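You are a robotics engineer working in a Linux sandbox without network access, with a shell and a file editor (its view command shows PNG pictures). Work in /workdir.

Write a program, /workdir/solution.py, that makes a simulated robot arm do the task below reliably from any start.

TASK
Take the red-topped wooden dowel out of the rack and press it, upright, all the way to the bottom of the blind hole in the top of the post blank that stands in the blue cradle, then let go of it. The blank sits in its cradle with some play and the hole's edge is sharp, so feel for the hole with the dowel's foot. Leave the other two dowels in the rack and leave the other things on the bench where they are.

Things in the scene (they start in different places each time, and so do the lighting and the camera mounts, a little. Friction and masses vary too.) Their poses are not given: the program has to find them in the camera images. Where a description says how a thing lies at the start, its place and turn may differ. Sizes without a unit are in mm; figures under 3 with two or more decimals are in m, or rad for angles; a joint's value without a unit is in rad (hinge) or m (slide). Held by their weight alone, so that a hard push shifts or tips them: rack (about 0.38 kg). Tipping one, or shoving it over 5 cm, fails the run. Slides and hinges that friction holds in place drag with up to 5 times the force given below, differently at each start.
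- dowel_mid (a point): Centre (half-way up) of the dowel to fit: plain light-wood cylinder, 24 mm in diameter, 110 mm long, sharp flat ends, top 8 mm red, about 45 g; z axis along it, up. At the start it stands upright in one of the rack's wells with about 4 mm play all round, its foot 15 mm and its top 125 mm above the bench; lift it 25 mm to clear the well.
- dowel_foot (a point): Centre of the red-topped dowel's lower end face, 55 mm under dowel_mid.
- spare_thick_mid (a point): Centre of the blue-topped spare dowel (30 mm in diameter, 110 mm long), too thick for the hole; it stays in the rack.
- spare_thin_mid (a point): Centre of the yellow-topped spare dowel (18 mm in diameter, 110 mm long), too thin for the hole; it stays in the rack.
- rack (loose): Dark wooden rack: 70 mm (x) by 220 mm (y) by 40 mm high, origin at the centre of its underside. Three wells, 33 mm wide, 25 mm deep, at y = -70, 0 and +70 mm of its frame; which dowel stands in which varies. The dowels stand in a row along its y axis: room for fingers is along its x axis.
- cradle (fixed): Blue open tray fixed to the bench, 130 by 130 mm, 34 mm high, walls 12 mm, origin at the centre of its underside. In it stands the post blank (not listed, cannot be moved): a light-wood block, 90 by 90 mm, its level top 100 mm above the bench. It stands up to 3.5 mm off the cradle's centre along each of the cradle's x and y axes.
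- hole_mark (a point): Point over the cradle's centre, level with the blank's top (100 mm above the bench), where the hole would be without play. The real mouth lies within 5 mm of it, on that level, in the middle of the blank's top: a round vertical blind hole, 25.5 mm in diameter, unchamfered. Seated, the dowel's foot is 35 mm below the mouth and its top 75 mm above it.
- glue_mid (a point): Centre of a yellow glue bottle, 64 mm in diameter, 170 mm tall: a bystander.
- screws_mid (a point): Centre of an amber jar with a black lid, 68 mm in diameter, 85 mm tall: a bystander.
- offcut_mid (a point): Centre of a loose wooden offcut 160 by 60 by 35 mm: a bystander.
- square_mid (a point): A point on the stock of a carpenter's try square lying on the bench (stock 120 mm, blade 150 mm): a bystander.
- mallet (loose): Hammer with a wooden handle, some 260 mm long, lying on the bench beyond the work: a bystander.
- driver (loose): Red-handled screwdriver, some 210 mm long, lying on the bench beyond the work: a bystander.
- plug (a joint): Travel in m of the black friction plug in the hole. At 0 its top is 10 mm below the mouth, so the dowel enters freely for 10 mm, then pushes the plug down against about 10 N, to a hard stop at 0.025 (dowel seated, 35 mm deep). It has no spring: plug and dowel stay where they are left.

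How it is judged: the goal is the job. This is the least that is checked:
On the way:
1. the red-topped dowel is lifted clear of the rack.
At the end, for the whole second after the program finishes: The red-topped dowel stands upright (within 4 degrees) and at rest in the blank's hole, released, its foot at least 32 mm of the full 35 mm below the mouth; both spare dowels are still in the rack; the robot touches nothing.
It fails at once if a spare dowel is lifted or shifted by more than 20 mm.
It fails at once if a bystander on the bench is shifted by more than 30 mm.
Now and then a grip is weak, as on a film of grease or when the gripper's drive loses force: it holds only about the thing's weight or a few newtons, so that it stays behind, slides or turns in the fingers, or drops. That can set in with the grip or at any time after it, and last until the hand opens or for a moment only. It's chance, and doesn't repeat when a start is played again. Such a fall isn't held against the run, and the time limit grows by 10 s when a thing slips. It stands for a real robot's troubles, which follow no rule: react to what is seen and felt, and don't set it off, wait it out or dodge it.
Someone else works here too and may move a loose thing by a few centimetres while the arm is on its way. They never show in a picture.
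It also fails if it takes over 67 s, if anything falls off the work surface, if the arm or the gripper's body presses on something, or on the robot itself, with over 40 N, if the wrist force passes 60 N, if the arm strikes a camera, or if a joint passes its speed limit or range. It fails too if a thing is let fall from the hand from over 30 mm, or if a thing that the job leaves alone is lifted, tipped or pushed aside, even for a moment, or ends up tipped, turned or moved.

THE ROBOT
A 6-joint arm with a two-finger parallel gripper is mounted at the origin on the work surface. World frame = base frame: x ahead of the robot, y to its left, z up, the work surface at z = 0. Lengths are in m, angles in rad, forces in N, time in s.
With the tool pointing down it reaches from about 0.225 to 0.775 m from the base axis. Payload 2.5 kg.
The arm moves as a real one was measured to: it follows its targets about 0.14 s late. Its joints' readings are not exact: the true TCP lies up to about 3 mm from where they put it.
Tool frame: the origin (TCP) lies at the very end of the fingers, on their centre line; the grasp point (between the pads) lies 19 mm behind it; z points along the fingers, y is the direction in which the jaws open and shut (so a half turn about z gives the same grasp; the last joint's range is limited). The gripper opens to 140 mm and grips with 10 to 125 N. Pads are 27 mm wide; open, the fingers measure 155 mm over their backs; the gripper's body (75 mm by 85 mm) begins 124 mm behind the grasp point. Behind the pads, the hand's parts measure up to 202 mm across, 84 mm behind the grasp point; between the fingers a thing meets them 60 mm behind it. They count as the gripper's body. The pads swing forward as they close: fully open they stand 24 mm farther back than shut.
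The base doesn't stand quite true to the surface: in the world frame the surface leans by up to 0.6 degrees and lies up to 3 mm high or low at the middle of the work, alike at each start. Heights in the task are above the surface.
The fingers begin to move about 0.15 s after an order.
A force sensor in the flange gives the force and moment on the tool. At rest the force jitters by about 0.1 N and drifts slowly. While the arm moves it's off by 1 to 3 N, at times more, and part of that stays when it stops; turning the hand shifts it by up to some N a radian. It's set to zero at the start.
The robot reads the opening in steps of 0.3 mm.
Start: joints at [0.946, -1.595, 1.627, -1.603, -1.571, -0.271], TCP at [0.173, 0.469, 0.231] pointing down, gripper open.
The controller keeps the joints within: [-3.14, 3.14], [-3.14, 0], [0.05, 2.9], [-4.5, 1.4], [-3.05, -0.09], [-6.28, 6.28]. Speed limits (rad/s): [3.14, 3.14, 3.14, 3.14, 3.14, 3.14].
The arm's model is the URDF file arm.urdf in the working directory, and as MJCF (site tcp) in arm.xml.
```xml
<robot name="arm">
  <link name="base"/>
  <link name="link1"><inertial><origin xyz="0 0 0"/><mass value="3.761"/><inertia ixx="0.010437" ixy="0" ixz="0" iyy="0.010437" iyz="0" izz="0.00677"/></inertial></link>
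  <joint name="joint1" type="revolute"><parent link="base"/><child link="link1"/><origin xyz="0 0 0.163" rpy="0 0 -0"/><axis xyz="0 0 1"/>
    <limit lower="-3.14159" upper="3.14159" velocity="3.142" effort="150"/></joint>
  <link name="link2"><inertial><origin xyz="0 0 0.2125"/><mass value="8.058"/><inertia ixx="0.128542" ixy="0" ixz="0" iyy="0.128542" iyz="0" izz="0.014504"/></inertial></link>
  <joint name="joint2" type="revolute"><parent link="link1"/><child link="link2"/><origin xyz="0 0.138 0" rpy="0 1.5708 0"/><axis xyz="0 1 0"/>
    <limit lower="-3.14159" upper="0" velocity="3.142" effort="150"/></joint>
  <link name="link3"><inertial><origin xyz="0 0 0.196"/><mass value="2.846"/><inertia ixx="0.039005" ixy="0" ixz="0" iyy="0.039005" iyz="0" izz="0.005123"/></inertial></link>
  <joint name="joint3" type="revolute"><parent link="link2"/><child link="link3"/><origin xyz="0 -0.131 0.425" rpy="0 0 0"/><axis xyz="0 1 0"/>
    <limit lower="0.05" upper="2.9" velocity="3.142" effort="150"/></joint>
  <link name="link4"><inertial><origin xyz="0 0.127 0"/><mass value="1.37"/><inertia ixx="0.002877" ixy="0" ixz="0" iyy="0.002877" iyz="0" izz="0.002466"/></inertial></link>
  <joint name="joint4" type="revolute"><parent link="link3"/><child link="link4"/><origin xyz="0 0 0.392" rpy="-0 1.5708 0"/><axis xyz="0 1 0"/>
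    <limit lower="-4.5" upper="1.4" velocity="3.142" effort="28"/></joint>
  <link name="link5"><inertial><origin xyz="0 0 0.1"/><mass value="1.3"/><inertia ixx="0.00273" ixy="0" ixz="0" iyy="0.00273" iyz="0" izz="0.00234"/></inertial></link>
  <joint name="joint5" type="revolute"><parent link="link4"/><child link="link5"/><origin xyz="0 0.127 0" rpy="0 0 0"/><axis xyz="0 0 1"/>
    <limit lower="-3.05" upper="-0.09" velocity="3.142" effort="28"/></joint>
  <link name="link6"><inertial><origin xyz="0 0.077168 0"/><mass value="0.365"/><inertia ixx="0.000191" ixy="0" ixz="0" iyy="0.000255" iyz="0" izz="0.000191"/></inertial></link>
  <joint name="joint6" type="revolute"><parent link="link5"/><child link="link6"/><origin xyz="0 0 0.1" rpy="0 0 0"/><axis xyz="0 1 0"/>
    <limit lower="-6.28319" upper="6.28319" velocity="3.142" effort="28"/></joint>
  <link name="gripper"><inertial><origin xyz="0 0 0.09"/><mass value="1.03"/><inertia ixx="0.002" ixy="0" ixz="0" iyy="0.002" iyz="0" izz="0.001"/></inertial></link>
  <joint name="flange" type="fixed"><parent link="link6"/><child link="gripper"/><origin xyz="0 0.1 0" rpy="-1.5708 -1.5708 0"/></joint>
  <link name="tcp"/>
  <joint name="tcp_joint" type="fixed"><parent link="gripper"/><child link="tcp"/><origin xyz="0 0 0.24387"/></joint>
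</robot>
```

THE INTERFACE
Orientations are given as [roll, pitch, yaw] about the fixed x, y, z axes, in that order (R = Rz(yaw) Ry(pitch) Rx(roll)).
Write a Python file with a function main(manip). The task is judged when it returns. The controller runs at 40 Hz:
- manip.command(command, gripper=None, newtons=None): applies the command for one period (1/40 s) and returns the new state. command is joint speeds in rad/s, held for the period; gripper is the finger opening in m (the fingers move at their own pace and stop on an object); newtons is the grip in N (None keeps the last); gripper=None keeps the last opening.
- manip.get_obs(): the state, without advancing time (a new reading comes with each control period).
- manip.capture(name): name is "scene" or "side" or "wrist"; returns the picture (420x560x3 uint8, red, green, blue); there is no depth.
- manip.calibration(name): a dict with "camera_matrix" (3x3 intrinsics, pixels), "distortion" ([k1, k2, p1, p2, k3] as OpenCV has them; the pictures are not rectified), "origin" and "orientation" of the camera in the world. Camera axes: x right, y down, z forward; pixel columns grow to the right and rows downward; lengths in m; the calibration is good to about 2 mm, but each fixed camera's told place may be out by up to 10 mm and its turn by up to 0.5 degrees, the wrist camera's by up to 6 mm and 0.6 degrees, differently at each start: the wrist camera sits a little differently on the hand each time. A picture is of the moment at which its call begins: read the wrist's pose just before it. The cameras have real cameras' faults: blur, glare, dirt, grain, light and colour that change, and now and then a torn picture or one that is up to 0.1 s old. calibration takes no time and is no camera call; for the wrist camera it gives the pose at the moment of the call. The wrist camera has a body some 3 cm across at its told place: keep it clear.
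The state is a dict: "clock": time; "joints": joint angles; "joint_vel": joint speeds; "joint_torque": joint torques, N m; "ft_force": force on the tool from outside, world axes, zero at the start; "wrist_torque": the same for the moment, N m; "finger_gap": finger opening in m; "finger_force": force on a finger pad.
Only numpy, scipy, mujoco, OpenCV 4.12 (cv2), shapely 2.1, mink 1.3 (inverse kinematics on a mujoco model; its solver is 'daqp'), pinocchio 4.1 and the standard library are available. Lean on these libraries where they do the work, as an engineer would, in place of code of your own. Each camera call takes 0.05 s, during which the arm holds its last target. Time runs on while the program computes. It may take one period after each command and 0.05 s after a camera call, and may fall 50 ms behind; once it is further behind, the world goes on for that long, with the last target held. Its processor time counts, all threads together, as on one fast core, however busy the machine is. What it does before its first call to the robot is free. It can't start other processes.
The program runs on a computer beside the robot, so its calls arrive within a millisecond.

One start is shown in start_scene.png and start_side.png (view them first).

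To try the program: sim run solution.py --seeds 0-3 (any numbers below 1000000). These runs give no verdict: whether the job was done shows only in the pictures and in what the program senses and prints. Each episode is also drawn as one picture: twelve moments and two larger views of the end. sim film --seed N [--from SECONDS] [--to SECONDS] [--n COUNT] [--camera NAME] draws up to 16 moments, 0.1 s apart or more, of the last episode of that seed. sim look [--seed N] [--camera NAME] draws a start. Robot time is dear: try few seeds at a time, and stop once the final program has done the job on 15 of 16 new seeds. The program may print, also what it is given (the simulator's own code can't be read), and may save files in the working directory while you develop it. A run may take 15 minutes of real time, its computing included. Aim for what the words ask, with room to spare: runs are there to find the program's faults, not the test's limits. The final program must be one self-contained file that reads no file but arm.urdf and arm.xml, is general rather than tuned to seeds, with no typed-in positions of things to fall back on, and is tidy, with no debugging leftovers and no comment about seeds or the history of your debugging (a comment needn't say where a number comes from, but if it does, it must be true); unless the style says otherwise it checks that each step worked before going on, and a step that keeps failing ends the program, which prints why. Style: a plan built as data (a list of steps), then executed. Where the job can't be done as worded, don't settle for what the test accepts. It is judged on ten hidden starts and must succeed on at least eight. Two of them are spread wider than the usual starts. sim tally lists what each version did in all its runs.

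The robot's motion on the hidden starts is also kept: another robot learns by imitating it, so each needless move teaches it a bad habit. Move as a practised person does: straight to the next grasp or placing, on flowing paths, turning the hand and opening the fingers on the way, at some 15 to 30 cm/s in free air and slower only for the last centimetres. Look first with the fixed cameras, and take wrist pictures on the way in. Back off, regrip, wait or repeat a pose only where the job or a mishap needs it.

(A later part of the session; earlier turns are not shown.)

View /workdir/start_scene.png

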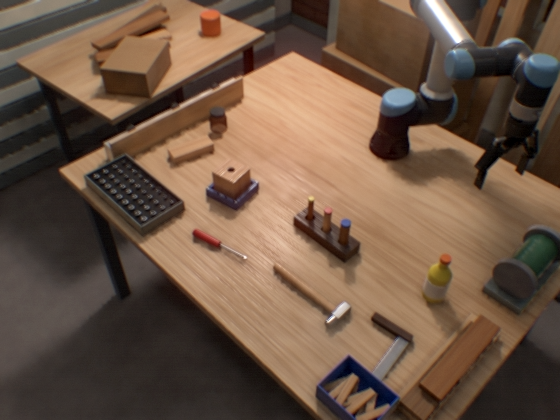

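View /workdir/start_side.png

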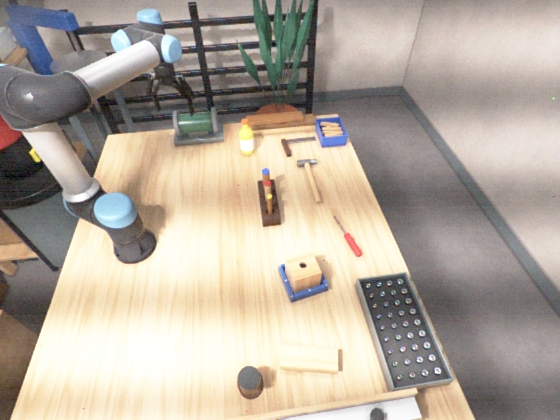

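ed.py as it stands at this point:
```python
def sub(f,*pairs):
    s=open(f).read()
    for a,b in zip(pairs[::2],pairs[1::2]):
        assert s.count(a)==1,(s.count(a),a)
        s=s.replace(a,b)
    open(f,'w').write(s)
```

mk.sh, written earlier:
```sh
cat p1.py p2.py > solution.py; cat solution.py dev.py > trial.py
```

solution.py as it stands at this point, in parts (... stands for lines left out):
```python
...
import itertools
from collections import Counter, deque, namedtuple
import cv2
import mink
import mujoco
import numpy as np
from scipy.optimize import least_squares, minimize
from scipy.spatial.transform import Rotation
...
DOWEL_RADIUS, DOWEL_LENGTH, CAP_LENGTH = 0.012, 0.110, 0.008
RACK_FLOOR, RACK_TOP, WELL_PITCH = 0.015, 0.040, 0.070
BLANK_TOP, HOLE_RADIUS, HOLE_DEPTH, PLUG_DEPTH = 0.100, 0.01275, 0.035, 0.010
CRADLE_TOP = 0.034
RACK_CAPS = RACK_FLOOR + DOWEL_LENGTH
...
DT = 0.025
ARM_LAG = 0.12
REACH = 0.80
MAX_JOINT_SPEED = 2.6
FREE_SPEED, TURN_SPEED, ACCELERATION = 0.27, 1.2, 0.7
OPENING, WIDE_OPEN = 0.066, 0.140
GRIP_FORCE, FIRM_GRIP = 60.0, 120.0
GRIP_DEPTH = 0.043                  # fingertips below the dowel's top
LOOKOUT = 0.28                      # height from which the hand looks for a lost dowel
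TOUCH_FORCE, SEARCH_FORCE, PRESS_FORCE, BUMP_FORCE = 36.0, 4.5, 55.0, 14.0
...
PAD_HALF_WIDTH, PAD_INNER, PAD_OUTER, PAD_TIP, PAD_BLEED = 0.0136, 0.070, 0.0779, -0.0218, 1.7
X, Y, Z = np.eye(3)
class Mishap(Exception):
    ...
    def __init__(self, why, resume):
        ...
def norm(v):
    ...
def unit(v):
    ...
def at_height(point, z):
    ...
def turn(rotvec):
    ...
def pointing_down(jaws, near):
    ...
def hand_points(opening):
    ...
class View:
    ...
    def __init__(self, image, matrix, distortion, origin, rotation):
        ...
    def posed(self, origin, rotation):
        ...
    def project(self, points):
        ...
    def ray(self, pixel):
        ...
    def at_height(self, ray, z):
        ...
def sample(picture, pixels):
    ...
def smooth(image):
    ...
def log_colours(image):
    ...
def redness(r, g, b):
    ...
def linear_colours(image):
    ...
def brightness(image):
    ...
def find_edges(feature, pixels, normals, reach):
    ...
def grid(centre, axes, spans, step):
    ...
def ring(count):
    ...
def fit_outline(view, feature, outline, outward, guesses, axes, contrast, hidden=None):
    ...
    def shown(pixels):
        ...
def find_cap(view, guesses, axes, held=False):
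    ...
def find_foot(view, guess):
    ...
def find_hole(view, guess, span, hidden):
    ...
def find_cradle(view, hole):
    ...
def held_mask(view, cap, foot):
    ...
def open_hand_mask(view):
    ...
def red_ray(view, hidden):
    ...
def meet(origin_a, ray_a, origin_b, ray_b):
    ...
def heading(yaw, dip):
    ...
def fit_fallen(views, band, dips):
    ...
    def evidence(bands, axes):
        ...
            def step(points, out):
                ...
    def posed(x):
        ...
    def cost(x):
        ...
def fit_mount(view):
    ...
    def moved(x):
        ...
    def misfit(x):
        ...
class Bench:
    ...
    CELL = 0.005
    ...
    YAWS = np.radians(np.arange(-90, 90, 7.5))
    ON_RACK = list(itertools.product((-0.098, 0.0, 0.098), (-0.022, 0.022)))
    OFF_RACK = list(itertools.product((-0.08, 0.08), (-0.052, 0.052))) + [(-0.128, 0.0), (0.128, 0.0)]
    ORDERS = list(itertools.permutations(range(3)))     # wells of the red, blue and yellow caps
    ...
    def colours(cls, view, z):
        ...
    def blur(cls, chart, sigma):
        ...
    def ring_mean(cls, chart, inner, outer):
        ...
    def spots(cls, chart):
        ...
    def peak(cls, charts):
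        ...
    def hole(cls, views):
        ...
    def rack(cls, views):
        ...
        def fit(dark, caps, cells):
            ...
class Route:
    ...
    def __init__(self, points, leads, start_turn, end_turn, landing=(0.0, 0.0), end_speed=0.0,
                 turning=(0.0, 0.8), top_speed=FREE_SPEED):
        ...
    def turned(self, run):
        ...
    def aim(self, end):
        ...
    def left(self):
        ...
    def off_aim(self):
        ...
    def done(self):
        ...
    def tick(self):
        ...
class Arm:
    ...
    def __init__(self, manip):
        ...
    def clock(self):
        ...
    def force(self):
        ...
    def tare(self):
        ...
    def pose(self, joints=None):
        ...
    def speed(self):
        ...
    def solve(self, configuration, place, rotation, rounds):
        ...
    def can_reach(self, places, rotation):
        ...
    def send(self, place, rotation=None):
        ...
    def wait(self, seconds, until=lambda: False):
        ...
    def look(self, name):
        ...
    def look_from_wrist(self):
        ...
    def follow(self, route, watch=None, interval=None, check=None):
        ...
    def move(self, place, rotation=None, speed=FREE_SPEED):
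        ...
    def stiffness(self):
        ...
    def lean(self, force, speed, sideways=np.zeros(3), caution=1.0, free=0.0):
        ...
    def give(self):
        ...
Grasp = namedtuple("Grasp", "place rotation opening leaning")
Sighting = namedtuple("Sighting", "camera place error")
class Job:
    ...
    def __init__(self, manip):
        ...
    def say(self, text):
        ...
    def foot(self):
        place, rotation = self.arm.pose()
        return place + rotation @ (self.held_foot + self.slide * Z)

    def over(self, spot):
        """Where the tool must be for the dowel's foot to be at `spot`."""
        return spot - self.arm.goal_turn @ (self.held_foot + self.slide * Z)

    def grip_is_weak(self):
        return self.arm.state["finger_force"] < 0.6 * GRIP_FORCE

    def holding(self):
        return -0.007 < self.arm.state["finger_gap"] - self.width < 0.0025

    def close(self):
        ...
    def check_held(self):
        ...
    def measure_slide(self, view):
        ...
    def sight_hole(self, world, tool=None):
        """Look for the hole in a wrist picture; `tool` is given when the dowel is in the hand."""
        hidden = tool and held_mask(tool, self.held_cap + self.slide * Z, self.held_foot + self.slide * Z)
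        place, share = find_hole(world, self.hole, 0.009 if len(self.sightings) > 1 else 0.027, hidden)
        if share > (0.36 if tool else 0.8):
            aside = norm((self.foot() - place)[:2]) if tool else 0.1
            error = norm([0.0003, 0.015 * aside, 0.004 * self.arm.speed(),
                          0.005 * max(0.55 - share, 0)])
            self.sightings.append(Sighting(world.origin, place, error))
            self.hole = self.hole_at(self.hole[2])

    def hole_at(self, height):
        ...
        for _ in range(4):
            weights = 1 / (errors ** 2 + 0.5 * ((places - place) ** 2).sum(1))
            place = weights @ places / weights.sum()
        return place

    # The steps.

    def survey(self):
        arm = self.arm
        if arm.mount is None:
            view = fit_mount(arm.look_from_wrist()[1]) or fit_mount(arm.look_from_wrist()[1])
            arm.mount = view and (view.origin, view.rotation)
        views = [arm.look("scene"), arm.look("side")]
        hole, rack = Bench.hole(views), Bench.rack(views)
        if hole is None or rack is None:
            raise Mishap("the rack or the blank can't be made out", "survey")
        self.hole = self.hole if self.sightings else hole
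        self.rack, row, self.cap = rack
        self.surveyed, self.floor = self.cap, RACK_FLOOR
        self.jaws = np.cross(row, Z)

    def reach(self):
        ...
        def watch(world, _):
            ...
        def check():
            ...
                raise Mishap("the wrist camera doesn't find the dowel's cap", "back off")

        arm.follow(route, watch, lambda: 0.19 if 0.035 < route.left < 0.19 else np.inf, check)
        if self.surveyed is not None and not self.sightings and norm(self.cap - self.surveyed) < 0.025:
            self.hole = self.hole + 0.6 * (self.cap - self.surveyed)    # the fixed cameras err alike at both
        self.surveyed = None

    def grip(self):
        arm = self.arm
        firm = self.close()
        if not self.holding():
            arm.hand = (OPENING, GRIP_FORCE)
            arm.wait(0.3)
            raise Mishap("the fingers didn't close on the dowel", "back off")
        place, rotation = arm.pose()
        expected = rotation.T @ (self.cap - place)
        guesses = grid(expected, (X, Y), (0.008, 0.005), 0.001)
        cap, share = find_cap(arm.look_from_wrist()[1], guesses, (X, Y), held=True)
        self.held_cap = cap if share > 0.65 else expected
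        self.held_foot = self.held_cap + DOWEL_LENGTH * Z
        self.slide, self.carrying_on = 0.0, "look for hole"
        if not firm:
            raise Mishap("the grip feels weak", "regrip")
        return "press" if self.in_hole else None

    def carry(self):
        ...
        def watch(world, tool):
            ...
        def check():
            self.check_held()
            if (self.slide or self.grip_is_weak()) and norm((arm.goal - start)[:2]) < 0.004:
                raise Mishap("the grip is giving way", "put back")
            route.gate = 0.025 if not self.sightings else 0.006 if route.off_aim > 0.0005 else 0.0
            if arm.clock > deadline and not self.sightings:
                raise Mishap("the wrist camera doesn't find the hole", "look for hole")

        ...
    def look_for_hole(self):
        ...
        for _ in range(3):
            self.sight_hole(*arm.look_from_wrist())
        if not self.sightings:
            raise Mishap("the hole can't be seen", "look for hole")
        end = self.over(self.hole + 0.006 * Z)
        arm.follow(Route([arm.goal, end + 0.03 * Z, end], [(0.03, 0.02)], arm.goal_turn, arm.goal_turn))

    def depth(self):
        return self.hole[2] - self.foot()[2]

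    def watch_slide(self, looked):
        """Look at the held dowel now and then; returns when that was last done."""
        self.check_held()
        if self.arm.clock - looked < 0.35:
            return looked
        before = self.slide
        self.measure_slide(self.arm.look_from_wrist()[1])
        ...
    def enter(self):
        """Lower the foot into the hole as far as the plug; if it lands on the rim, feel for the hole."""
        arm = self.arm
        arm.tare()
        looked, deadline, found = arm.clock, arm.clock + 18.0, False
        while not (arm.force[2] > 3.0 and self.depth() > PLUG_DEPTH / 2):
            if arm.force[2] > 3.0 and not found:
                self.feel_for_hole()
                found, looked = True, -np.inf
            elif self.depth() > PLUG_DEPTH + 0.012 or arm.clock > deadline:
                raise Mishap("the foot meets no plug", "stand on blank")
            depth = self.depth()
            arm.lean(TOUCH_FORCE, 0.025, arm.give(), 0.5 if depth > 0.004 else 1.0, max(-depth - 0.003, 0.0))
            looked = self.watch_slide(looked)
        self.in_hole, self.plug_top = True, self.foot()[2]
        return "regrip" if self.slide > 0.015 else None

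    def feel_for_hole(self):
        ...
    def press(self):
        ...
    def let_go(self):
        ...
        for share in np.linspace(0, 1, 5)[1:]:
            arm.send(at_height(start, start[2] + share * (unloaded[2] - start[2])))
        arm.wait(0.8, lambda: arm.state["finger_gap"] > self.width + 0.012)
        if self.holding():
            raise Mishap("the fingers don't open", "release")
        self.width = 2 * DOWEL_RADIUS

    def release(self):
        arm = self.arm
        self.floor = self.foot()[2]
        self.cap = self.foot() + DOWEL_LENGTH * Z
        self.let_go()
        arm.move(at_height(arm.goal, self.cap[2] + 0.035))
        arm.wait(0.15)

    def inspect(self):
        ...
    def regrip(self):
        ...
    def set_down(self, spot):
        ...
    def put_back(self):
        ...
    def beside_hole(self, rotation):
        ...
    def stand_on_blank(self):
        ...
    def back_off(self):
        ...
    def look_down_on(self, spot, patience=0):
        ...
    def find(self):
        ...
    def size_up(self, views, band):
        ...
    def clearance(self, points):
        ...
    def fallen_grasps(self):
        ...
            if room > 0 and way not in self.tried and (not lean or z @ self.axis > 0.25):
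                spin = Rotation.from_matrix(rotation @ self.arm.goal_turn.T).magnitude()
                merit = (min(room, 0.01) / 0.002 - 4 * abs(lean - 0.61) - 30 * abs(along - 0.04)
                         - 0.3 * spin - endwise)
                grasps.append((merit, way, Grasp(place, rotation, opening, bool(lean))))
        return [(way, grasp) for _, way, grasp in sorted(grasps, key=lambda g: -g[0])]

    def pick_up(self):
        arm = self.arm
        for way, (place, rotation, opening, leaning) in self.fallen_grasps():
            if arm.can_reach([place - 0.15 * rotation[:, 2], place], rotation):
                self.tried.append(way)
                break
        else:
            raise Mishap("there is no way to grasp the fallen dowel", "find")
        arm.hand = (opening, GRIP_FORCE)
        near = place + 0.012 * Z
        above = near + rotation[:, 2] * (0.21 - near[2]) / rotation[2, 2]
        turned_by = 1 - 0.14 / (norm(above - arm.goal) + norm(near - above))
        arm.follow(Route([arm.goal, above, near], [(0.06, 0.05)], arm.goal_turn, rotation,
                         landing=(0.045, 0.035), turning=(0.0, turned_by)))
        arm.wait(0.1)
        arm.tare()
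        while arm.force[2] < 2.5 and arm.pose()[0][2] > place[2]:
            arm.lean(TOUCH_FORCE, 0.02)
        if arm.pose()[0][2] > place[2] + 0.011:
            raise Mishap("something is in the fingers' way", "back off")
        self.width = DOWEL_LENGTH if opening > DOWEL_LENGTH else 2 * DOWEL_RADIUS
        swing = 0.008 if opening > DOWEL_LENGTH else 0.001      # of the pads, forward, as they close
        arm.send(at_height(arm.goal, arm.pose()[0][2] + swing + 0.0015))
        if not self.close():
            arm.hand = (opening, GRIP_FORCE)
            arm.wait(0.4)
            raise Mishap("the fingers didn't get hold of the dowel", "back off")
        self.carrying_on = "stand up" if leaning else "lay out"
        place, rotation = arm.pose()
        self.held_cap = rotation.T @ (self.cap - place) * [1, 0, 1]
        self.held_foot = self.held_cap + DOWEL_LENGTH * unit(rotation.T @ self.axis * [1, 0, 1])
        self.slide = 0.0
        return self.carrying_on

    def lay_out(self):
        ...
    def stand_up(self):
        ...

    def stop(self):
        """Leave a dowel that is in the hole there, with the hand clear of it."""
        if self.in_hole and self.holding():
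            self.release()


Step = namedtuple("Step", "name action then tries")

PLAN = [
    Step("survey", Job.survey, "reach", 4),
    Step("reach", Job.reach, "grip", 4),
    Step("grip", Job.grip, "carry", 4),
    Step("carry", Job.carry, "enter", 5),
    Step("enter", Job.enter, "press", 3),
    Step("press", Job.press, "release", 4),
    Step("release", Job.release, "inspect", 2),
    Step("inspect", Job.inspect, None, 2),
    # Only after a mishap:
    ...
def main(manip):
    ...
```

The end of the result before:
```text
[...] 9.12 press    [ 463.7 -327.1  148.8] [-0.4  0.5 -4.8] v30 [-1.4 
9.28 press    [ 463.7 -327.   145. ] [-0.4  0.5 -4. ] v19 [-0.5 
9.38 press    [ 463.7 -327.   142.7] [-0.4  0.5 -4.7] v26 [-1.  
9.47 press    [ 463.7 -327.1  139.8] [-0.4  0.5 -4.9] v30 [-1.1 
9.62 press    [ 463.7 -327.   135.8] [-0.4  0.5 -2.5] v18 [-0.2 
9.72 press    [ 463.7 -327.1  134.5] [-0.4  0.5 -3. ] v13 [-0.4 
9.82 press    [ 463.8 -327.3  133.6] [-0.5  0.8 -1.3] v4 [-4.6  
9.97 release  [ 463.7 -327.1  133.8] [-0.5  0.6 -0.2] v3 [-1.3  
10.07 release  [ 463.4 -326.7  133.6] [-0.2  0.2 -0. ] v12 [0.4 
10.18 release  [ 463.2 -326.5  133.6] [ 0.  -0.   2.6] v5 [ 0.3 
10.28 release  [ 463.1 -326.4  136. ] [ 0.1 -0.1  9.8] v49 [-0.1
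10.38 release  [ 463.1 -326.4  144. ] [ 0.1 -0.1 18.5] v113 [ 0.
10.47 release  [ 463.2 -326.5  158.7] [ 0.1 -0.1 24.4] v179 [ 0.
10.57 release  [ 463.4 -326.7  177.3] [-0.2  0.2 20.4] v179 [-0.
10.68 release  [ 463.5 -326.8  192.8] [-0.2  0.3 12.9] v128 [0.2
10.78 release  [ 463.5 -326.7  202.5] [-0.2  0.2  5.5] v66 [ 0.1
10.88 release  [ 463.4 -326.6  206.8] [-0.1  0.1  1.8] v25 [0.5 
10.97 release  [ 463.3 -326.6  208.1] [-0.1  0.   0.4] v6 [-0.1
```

```bash
cd /workdir; python - <<'E'
from ed import sub
sub('p2.py','route.off_aim > 0.0005 else 0.0','route.off_aim > 0.002 else 0.0',
'''            arm.lean(TOUCH_FORCE, 0.025, arm.give(), 0.5 if depth > 0.004 else 1.0, max(-depth - 0.003, 0.0))
''','''            sideways = 0.3 * at_height(self.over(self.hole) - arm.goal, 0.0) if depth < -0.002 else arm.give()
            arm.lean(TOUCH_FORCE, 0.025, sideways, 0.5 if depth > 0.004 else 1.0, max(-depth - 0.003, 0.0))
''','''            error = norm([0.0003, 0.015 * aside, 0.004 * self.arm.speed(),
                          0.005 * max(0.55 - share, 0)])
''','''            error = norm([0.0003, 0.015 * aside, 0.004 * self.arm.speed(), 0.005 * max(0.55 - share, 0)])
''','''    def survey(self):
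''','''    def survey(self):
        """Calibrate the wrist camera on the fingers, and find the rack and the hole roughly."""
''','''    def grip(self):
''','''    def grip(self):
        """Close on the standing dowel and note where it sits in the hand."""
''','''    def release(self):
''','''    def release(self):
        """Let go of the seated dowel and rise clear of it."""
''','''    def pick_up(self):
''','''    def pick_up(self):
        """Grasp the fallen dowel in the best way that the arm can reach."""
''','''    def depth(self):
        return self.hole[2] - self.foot()[2]

''','','''    def grip_is_weak(self):''','''    def depth(self):
        """Of the foot below the hole's mouth."""
        return self.hole[2] - self.foot()[2]

    def grip_is_weak(self):''','''Step = namedtuple("Step", "name action then tries")
''','''# A step goes on to `then` unless its action names another; the program ends at its `tries`-th failure.
Step = namedtuple("Step", "name action then tries")
''','''        if arm.mount is None:
''','''        if arm.mount is None and arm.state["finger_gap"] > WIDE_OPEN - 0.001:
''')
E
sh mk.sh; awk 'length>118{print FILENAME": "FNR": "length}' solution.py; wc -l solution.py; python -m pyflakes solution.py 2>&1 | head; sed -n 1,75p solution.py; sed -n '/The steps after a mishap/,$p' solution.py
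```

```text
solution.py: 1173: 119
1320 solution.py
"""Take the red-topped dowel from the rack and press it home in the blank's hole.

The fixed cameras give rough places and the wrist camera refines them on the way in;
the hole's mouth, the plug and the hard stop are found by touch. PLAN, at the end of the
file, lists the steps. Units are m, rad, N and s.
"""
import itertools
from collections import Counter, deque, namedtuple

import cv2
import mink
import mujoco
import numpy as np
from scipy.optimize import least_squares, minimize
from scipy.spatial.transform import Rotation

cv2.setNumThreads(1)

# The work.
DOWEL_RADIUS, DOWEL_LENGTH, CAP_LENGTH = 0.012, 0.110, 0.008
RACK_FLOOR, RACK_TOP, WELL_PITCH = 0.015, 0.040, 0.070
BLANK_TOP, HOLE_RADIUS, HOLE_DEPTH, PLUG_DEPTH = 0.100, 0.01275, 0.035, 0.010
CRADLE_TOP = 0.034
RACK_CAPS = RACK_FLOOR + DOWEL_LENGTH

# The robot.
DT = 0.025
ARM_LAG = 0.12
REACH = 0.80
MAX_JOINT_SPEED = 2.6
FREE_SPEED, TURN_SPEED, ACCELERATION = 0.27, 1.2, 0.7
OPENING, WIDE_OPEN = 0.066, 0.140
GRIP_FORCE, FIRM_GRIP = 60.0, 120.0
GRIP_DEPTH = 0.043                  # fingertips below the dowel's top
LOOKOUT = 0.28                      # height from which the hand looks for a lost dowel
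TOUCH_FORCE, SEARCH_FORCE, PRESS_FORCE, BUMP_FORCE = 36.0, 4.5, 55.0, 14.0

# An open pad as the wrist camera sees it, in the tool frame; its edges look PAD_BLEED px thinner.
PAD_HALF_WIDTH, PAD_INNER, PAD_OUTER, PAD_TIP, PAD_BLEED = 0.0136, 0.070, 0.0779, -0.0218, 1.7

X, Y, Z = np.eye(3)


class Mishap(Exception):
    """A step did not work; `resume` names the step to go on with."""

    def __init__(self, why, resume):
        super().__init__(why)
        self.resume = resume


def norm(v):
    return float(np.linalg.norm(v))


def unit(v):
    return v / np.maximum(np.linalg.norm(v, axis=-1, keepdims=True), 1e-12)


def at_height(point, z):
    return np.array([point[0], point[1], z])


def turn(rotvec):
    return Rotation.from_rotvec(rotvec).as_matrix()


def pointing_down(jaws, near):
    """Tool orientation with the jaws along +-`jaws`, whichever is nearer to orientation `near`."""
    y = unit(at_height(jaws, 0.0))
    y = y if y @ near[:, 1] >= 0 else -y
    return np.column_stack([np.cross(y, -Z), y, -Z])


def hand_points(opening):
    # The steps after a mishap.

    def regrip(self):
        """Open, and come round the standing dowel again, upright and at the proper height."""
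        arm = self.arm
        if self.in_hole:
            self.floor = self.foot()[2]
        self.cap = at_height(self.foot(), self.floor + DOWEL_LENGTH)
        self.let_go()
        arm.move(self.cap - GRIP_DEPTH * Z, pointing_down(arm.goal_turn[:, 1], arm.goal_turn))
        arm.wait(0.2)
        for _ in range(2):
            guesses = grid(self.cap, (X, Y), (0.014, 0.014), 0.002)
            cap, share = find_cap(arm.look_from_wrist()[0], guesses, (X, Y))
            if share > 0.5:
                if norm(cap - self.cap) > 0.002 and not self.in_hole:
                    arm.move(cap - GRIP_DEPTH * Z)
                self.cap = cap
                return
        raise Mishap("the dowel isn't standing between the fingers", "back off")

    def set_down(self, spot):
        """Lower the foot on to `spot`, until it is felt there or the dowel must be giving way."""
        arm = self.arm
        if norm(self.foot() - spot) > 0.009:
            arm.move(self.over(spot + 0.008 * Z), speed=0.12)
        arm.wait(0.2)
        arm.tare()
        while arm.force[2] < 1.5 and self.foot()[2] > spot[2] - 0.008:
            arm.lean(TOUCH_FORCE, 0.02)
            self.check_held()
        self.floor, self.in_hole = spot[2], False

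    def put_back(self):
        """Return a dowel that has only just been lifted to where it stood."""
        self.arm.wait(0.2)
        self.check_held()
        self.measure_slide(self.arm.look_from_wrist()[1])
        self.set_down(at_height(self.cap, self.floor))

    def beside_hole(self, rotation):
        return self.hole + 0.029 * unit(at_height(rotation[:, 1], 0.0))

    def stand_on_blank(self):
        """Stand the dowel on the flat of the blank, beside the hole."""
        arm = self.arm
        spot = self.beside_hole(arm.goal_turn)
        if self.foot()[2] < spot[2] + 0.006:
            arm.move(self.over(at_height(self.foot(), spot[2] + 0.008)))
        self.set_down(spot)

    def back_off(self):
        """Get clear, with the dowel if it is still held."""
        arm = self.arm
        if self.holding() and arm.hand[0] == 0:
            arm.move(arm.goal + 0.03 * Z)
            return self.carrying_on
        self.lost_at, self.width = arm.goal, 2 * DOWEL_RADIUS
        if arm.goal[2] < 0.2:
            arm.move(arm.goal - 0.07 * arm.goal_turn[:, 2], speed=0.15)
        self.in_hole = False

    def look_down_on(self, spot, patience=0):
        """A wrist picture from above with `spot` near its middle, and the line of sight to the cap.

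        Up to `patience` more pictures are taken while the dowel is still rolling.
        """
        arm = self.arm
        rotation = pointing_down(arm.goal_turn[:, 1], arm.goal_turn)
        place = at_height(spot - 0.035 * rotation[:, 0] - 0.018 * rotation[:, 1], 0.0)
        place = at_height(unit(place) * np.clip(norm(place), 0.3, 0.71), LOOKOUT)
        if arm.goal[2] > 0.2:
            arm.move(place, rotation)
        else:
            arm.follow(Route([arm.goal, at_height(arm.goal, LOOKOUT), place], [(0.06, 0.06)],
                             arm.goal_turn, rotation, turning=(0.2, 1.0)))
        arm.hand = (WIDE_OPEN, GRIP_FORCE)
        arm.wait(0.7, lambda: arm.state["finger_gap"] > 0.11)
        arm.wait(0.25)
        world, tool = arm.look_from_wrist()
        hidden = open_hand_mask(tool)
        ray = red_ray(world, hidden)
        for _ in range(patience):
            if ray is None:
                break
            arm.wait(0.3)
            world, before = arm.look_from_wrist()[0], ray
            ray = red_ray(world, hidden)
            if ray is not None and norm(ray - before) < 0.002:
                break
        return world, ray

    def find(self):
        """Look round for the dowel and take its pose from two wrist pictures."""
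        ahead = self.arm.goal_turn[:, 0]
        for spot in [self.lost_at + d * ahead for d in (0.0, 0.17, -0.17)] + [self.rack, self.hole]:
            first, ray = self.look_down_on(spot, patience=12)
            if ray is None:
                continue
            top, axis = fit_fallen([first], first.at_height(ray, DOWEL_RADIUS), [0.0])
            middle, side = top + 0.02 * axis, np.cross(axis, Z)
            side *= np.sign(side @ (middle - first.origin))
            for step in (0.075, -0.09):
                second, other = self.look_down_on(middle + step * side)
                if other is not None and abs(side @ (second.origin - first.origin)) > 0.04:
                    band, miss = meet(first.origin, ray, second.origin, other)
                    if miss < 0.006 and -0.015 < band[2] < 0.225:
                        if band[2] < 0.034:     # lower than it could lie on anything but the bench
                            band = (first.at_height(ray, DOWEL_RADIUS) + second.at_height(other, DOWEL_RADIUS)) / 2
                        self.lost_at = band
                        return self.size_up([first, second], band)
        raise Mishap("the dowel is nowhere to be seen", "survey")

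    def size_up(self, views, band):
        """Work out how the found dowel lies, and so which step comes next."""
        top, axis = fit_fallen(views, band, np.radians(np.arange(-30, 91, 5)))
        in_well = abs(band[2] - RACK_CAPS) < 0.012 and norm((band - self.rack)[:2]) < 0.12
        self.in_hole = band[2] > 0.16 and norm((band - self.hole)[:2]) < (0.008 if self.sightings else 0.02)
        if in_well or band[2] > 0.16 or axis[2] < -0.95:
            if not self.in_hole:
                self.floor = RACK_FLOOR if in_well else band[2] + 0.002 - DOWEL_LENGTH
            elif self.plug_top is None:
                self.floor = self.plug_top = self.hole[2] - PLUG_DEPTH
            self.cap = at_height(band, self.floor + DOWEL_LENGTH)
            return "reach"
        self.cap, self.axis = at_height(top, band[2]), axis
        for view in views:
            self.sight_hole(view)
        if not self.sightings:
            self.sight_hole(self.look_down_on(self.hole)[0])
        if not self.sightings:
            raise Mishap("the hole can't be seen", "find")
        for view in views:
            x = find_cradle(view, self.hole)
            self.cradle = self.cradle if x is None else x
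        return "pick up"

    def clearance(self, points):
        """The least distance from `points` to the rack, its dowels, the cradle and the blank."""
        boxes = [(self.rack, self.jaws, 0.035, 0.110, RACK_TOP), (self.rack, self.jaws, 0.018, 0.088, RACK_CAPS),
                 (self.hole, self.cradle, 0.068, 0.068, CRADLE_TOP), (self.hole, self.cradle, 0.045, 0.045, BLANK_TOP)]
        return min((abs((points - at_height(centre, 0.0)) @ np.column_stack([x, np.cross(Z, x), Z])) - size)
                   .max(1).min() for centre, x, *size in boxes)

    def fallen_grasps(self):
        """Ways to grasp the fallen dowel, best first.

        With the hand leaning towards its top it can be stood up at once. Where there is no room
        for that, an upright hand takes it crosswise or by its ends, to lay it somewhere better.
        """
        level = unit(at_height(self.axis, 0.0))
        across = np.cross(Z, level)
        ways = [(np.radians(lean), along, 0.0, False) for lean in (35, 20, 50) for along in (0.04, 0.025, 0.06)]
        ways += [(0.0, along, 0.0, False) for along in (0.055, 0.025, 0.085)]
        ways += [(0.0, 0.055, aside, True) for aside in (0.0, -0.006, 0.006)]
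        grasps = []
        for way, flip in itertools.product(ways, (1, -1)):
            lean, along, aside, endwise = way
            y, z = flip * (level if endwise else across), np.sin(lean) * level - np.cos(lean) * Z
            rotation, opening = np.column_stack([np.cross(y, z), y, z]), 0.132 if endwise else 0.044
            lowest = 0.016 if endwise else 0.002 - PAD_HALF_WIDTH * np.sin(lean)    # wide pads stand back
            place = self.cap + along * self.axis + aside * across - (DOWEL_RADIUS + lowest) * Z
            room = self.clearance(place + hand_points(opening) @ rotation.T)
            if room > 0 and way not in self.tried and (not lean or z @ self.axis > 0.25):
                spin = Rotation.from_matrix(rotation @ self.arm.goal_turn.T).magnitude()
                merit = (min(room, 0.01) / 0.002 - 4 * abs(lean - 0.61) - 30 * abs(along - 0.04)
                         - 0.3 * spin - endwise)
                grasps.append((merit, way, Grasp(place, rotation, opening, bool(lean))))
        return [(way, grasp) for _, way, grasp in sorted(grasps, key=lambda g: -g[0])]

    def pick_up(self):
        """Grasp the fallen dowel in the best way that the arm can reach."""
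        arm = self.arm
        for way, (place, rotation, opening, leaning) in self.fallen_grasps():
            if arm.can_reach([place - 0.15 * rotation[:, 2], place], rotation):
                self.tried.append(way)
                break
        else:
            raise Mishap("there is no way to grasp the fallen dowel", "find")
        arm.hand = (opening, GRIP_FORCE)
        near = place + 0.012 * Z
        above = near + rotation[:, 2] * (0.21 - near[2]) / rotation[2, 2]
        turned_by = 1 - 0.14 / (norm(above - arm.goal) + norm(near - above))
        arm.follow(Route([arm.goal, above, near], [(0.06, 0.05)], arm.goal_turn, rotation,
                         landing=(0.045, 0.035), turning=(0.0, turned_by)))
        arm.wait(0.1)
        arm.tare()
        while arm.force[2] < 2.5 and arm.pose()[0][2] > place[2]:
            arm.lean(TOUCH_FORCE, 0.02)
        if arm.pose()[0][2] > place[2] + 0.011:
            raise Mishap("something is in the fingers' way", "back off")
        self.width = DOWEL_LENGTH if opening > DOWEL_LENGTH else 2 * DOWEL_RADIUS
        swing = 0.008 if opening > DOWEL_LENGTH else 0.001      # of the pads, forward, as they close
        arm.send(at_height(arm.goal, arm.pose()[0][2] + swing + 0.0015))
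        if not self.close():
            arm.hand = (opening, GRIP_FORCE)
            arm.wait(0.4)
            raise Mishap("the fingers didn't get hold of the dowel", "back off")
        self.carrying_on = "stand up" if leaning else "lay out"
        place, rotation = arm.pose()
        self.held_cap = rotation.T @ (self.cap - place) * [1, 0, 1]
        self.held_foot = self.held_cap + DOWEL_LENGTH * unit(rotation.T @ self.axis * [1, 0, 1])
        self.slide = 0.0
        return self.carrying_on

    def lay_out(self):
        """Lay the dowel on the clearest bench in front of the robot, its top pointing away from the base."""
        arm = self.arm
        spots = grid(0.41 * X, (X, Y), (0.08, 0.24), 0.04)
        spot = max(spots, key=lambda s: min(self.clearance(s + 0.07 * ring(12)), 0.09) - 0.05 * norm(s - arm.goal))
        yaw = np.arctan2(np.cross(self.axis, -spot)[2], self.axis @ -spot)
        rotation = turn(np.sign(yaw) * max(abs(yaw) - np.pi / 2, 0.0) * Z) @ arm.goal_turn
        end = at_height(spot, arm.goal[2] - (self.cap + 0.055 * self.axis)[2] + DOWEL_RADIUS)
        arm.follow(Route([arm.goal, at_height(arm.goal, 0.17), at_height(end, 0.17), end + 0.012 * Z],
                         [(0.03, 0.03), (0.03, 0.03)], arm.goal_turn, rotation, landing=(0.02, 0.04),
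                         turning=(0.25, 0.8)), check=self.check_held)
        arm.wait(0.1)
        arm.tare()
        while arm.force[2] < 2.0 and arm.goal[2] > end[2] - 0.01:
            arm.lean(TOUCH_FORCE, 0.02)
        self.let_go()
        self.lost_at, self.tried = spot, []

    def stand_up(self):
        """Lift the dowel, turn it upright and bring it over the blank."""
        arm = self.arm
        axis = arm.goal_turn @ unit(self.held_foot - self.held_cap)
        upright = Rotation.align_vectors([-Z], [axis])[0].as_matrix() @ arm.goal_turn
        for swing in np.radians([0, 30, -30, 60, -60, 90, -90, 120, -120, 150, -150]):
            rotation = turn(swing * Z) @ upright
            end = self.beside_hole(rotation) + 0.012 * Z - rotation @ self.held_foot
            level = end[2] + 0.06
            points = [arm.goal, at_height(arm.goal, level), at_height(end, level), end]
            if arm.can_reach(points[1:], rotation):
                length = sum(norm(b - a) for a, b in zip(points, points[1:]))
                turning = (0.6 * max(level - arm.goal[2], 0.0) / length, 1 - 0.03 / length)
                arm.follow(Route(points, [(0.05, 0.05), (0.04, 0.03)], arm.goal_turn, rotation, turning=turning),
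                           check=self.check_held)
                return
        raise Mishap("the arm can't turn the dowel upright", "stand up")

    def stop(self):
        """Leave a dowel that is in the hole there, with the hand clear of it."""
        if self.in_hole and self.holding():
            self.release()


# A step goes on to `then` unless its action names another; the program ends at its `tries`-th failure.
Step = namedtuple("Step", "name action then tries")

PLAN = [
    Step("survey", Job.survey, "reach", 4),
    Step("reach", Job.reach, "grip", 4),
    Step("grip", Job.grip, "carry", 4),
    Step("carry", Job.carry, "enter", 5),
    Step("enter", Job.enter, "press", 3),
    Step("press", Job.press, "release", 4),
    Step("release", Job.release, "inspect", 2),
    Step("inspect", Job.inspect, None, 2),
    # Only after a mishap:
    Step("regrip", Job.regrip, "grip", 2),
    Step("put back", Job.put_back, "regrip", 2),
    Step("stand on blank", Job.stand_on_blank, "regrip", 2),
    Step("look for hole", Job.look_for_hole, "enter", 2),
    Step("back off", Job.back_off, "find", 3),
    Step("find", Job.find, None, 2),
    Step("pick up", Job.pick_up, "stand up", 3),
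    Step("lay out", Job.lay_out, "find", 2),
    Step("stand up", Job.stand_up, "stand on blank", 3),
]


def main(manip):
    job, steps, failures = Job(manip), {step.name: step for step in PLAN}, Counter()
    name = PLAN[0].name
    while name:
        step = steps[name]
        job.say(name)
        try:
            name = step.action(job) or step.then
        except Mishap as mishap:
            failures[name] += 1
            job.say(f"{name}: {mishap}")
            if failures[name] >= step.tries:
                job.say(f"giving up: '{name}' failed {step.tries} times")
                return job.stop()
            name = mishap.resume
    job.say("done")
```

```bash
cd /workdir; python - <<'E'
from ed import sub
sub('p2.py','''in front of the robot, its top pointing away from the base."""''','''in front of the robot, its top not towards the base."""''',
'''        boxes = [(self.rack, self.jaws, 0.035, 0.110, RACK_TOP), (self.rack, self.jaws, 0.018, 0.088, RACK_CAPS),
                 (self.hole, self.cradle, 0.068, 0.068, CRADLE_TOP), (self.hole, self.cradle, 0.045, 0.045, BLANK_TOP)]
''','''        boxes = [(self.rack, self.jaws, 0.035, 0.110, RACK_TOP),
                 (self.rack, self.jaws, 0.018, 0.088, RACK_CAPS),
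                 (self.hole, self.cradle, 0.068, 0.068, CRADLE_TOP),
                 (self.hole, self.cradle, 0.045, 0.045, BLANK_TOP)]
''','''        if self.in_hole and self.holding():
            self.release()
''','''        if self.in_hole and self.holding():
            with suppress(Mishap):
                self.release()
''')
sub('p1.py','namedtuple\n','namedtuple\nfrom contextlib import suppress\n')
E
sh mk.sh; sed 's/- 0.3 \* spin - endwise)/- 0.3 * spin + 20*endwise*(self.arm.clock<16))/; s/^DROP=.*/DROP=[.5]/' drop.py > w1.py; (sim run w1.py --seeds 37;  sim run drop.py --seeds 38-42) | grep -v -e drawn -e survey -e inspect -e printed -e aim -e '^        \['
```

```text
seed 37: ran (37.71 s, 0.38 s of it while the program computed)
  peaks (forces smoothed over 0.04 s; joint_speed as a share of its limit): {'wrist_N': 26.83, 'joint_speed': 0.69}
      0.0 s  reach
      2.6 s  grip
      3.0 s  carry
       FORCED DROP 4.6 0.5 [ 0.45 -0.03  0.24]
      4.8 s  carry: the dowel has left the fingers
      4.8 s  back off
      4.8 s  find
      8.2 s  pick up
        lying [ 592.81 -159.54   12.  ] [-0.34  0.94  0.  ]
     12.6 s  lay out
     16.9 s  find
     20.2 s  pick up
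        lying [466.79 -93.51  12.  ] [-0.41  0.91  0.  ]
     25.3 s  stand up
     28.0 s  stand on blank
     28.8 s  regrip
     30.7 s  grip
     31.0 s  carry
     32.7 s  enter
     33.9 s  press
     35.2 s  seated: the plug went down 25.0 mm against 13 N
     35.2 s  release
     36.4 s  done
    d/r22077147.pkl
1 run
seed 38: ran (29.9 s, 0.38 s of it while the program computed)
  peaks (forces smoothed over 0.04 s; joint_speed as a share of its limit): {'wrist_N': 26.53, 'joint_speed': 0.51}
      0.0 s  reach
      4.5 s  grip
      4.8 s  carry
       FORCED DROP 7.0 0.75 [0.58 0.1  0.24]
      7.2 s  carry: the dowel has left the fingers
      7.2 s  back off
      7.2 s  find
     10.3 s  pick up
        lying [519.04  22.05  12.  ] [0.55 0.84 0.  ]
     14.8 s  stand up
     17.5 s  stand on blank
     17.9 s  regrip
     19.9 s  grip
     20.2 s  carry
     20.5 s  carry: the grip is giving way
     20.5 s  put back
     22.2 s  regrip
     23.1 s  grip
     23.4 s  carry
     25.1 s  enter
     26.2 s  press
     27.4 s  seated: the plug went down 25.0 mm against 13 N
     27.4 s  release
     28.6 s  done
    d/r22086154.pkl
seed 39: ran (25.07 s, 0.57 s of it while the program computed)
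  peaks (forces smoothed over 0.04 s; joint_speed as a share of its limit): {'wrist_N': 32.02, 'joint_speed': 0.65}
      0.0 s  reach
      3.4 s  grip
      3.7 s  carry
       FORCED DROP 4.8917 0.3 [0.57 0.08 0.24]
      5.2 s  carry: the dowel has left the fingers
      5.2 s  back off
      5.2 s  find
      8.2 s  pick up
        lying [636.13 -95.18  12.  ] [-0.51  0.86  0.  ]
     12.8 s  stand up
     15.3 s  stand on blank
     16.1 s  regrip
     18.0 s  grip
     18.4 s  carry
     20.1 s  enter
     21.2 s  press
     22.6 s  seated: the plug went down 25.1 mm against 12 N
     22.6 s  release
     23.7 s  done
    d/r22084471.pkl
seed 40: ran (26.63 s, 0.61 s of it while the program computed)
  peaks (forces smoothed over 0.04 s; joint_speed as a share of its limit): {'wrist_N': 27.54, 'joint_speed': 0.73}
      0.0 s  reach
      3.4 s  grip
      3.7 s  carry
       FORCED DROP 4.3917 0.05 [0.54 0.12 0.21]
      4.6 s  carry: the dowel has left the fingers
      4.6 s  back off
      4.6 s  find
      9.3 s  pick up
        lying [722.78 151.49  12.  ] [-0.98  0.21  0.  ]
     14.0 s  stand up
     16.8 s  stand on blank
     17.7 s  regrip
     19.8 s  grip
     20.1 s  carry
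     21.9 s  enter
     22.9 s  press
     24.1 s  seated: the plug went down 25.0 mm against 13 N
     24.1 s  release
     25.3 s  done
    d/r22084063.pkl
seed 41: ran (28.79 s, 0.74 s of it while the program computed)
  peaks (forces smoothed over 0.04 s; joint_speed as a share of its limit): {'wrist_N': 24.95, 'joint_speed': 0.43}
      0.0 s  reach
      4.4 s  grip
      4.8 s  carry
       FORCED DROP 7.0417 0.75 [0.48 0.15 0.24]
      7.4 s  carry: the dowel has left the fingers
      7.4 s  back off
      7.4 s  find
     10.6 s  pick up
        lying [580.35 115.26  12.  ] [-0.79  0.62  0.  ]
     15.2 s  stand up
     17.8 s  stand on blank
     18.6 s  regrip
     20.5 s  grip
     20.8 s  carry
     22.6 s  enter
     23.1 s  landed on the rim, feeling for the hole
     25.1 s  press
     26.3 s  seated: the plug went down 24.9 mm against 13 N
     26.3 s  release
     27.4 s  done
    d/r22085203.pkl
seed 42: ran (19.56 s, 0.23 s of it while the program computed)
  peaks (forces smoothed over 0.04 s; joint_speed as a share of its limit): {'wrist_N': 25.96, 'joint_speed': 0.37}
      0.0 s  reach
      3.9 s  grip
      4.2 s  carry
       FORCED DROP 4.575 -1 [ 0.57 -0.13  0.12]
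      4.8 s  carry: the grip is giving way
      4.8 s  put back
      5.0 s  put back: the dowel has left the fingers
      5.0 s  back off
      5.7 s  find
      9.6 s  reach
     11.4 s  grip
     11.8 s  carry
     14.7 s  enter
     15.9 s  press
     17.0 s  seated: the plug went down 24.6 mm against 13 N
     17.0 s  release
     18.2 s  done
    d/r22089140.pkl
5 run
```

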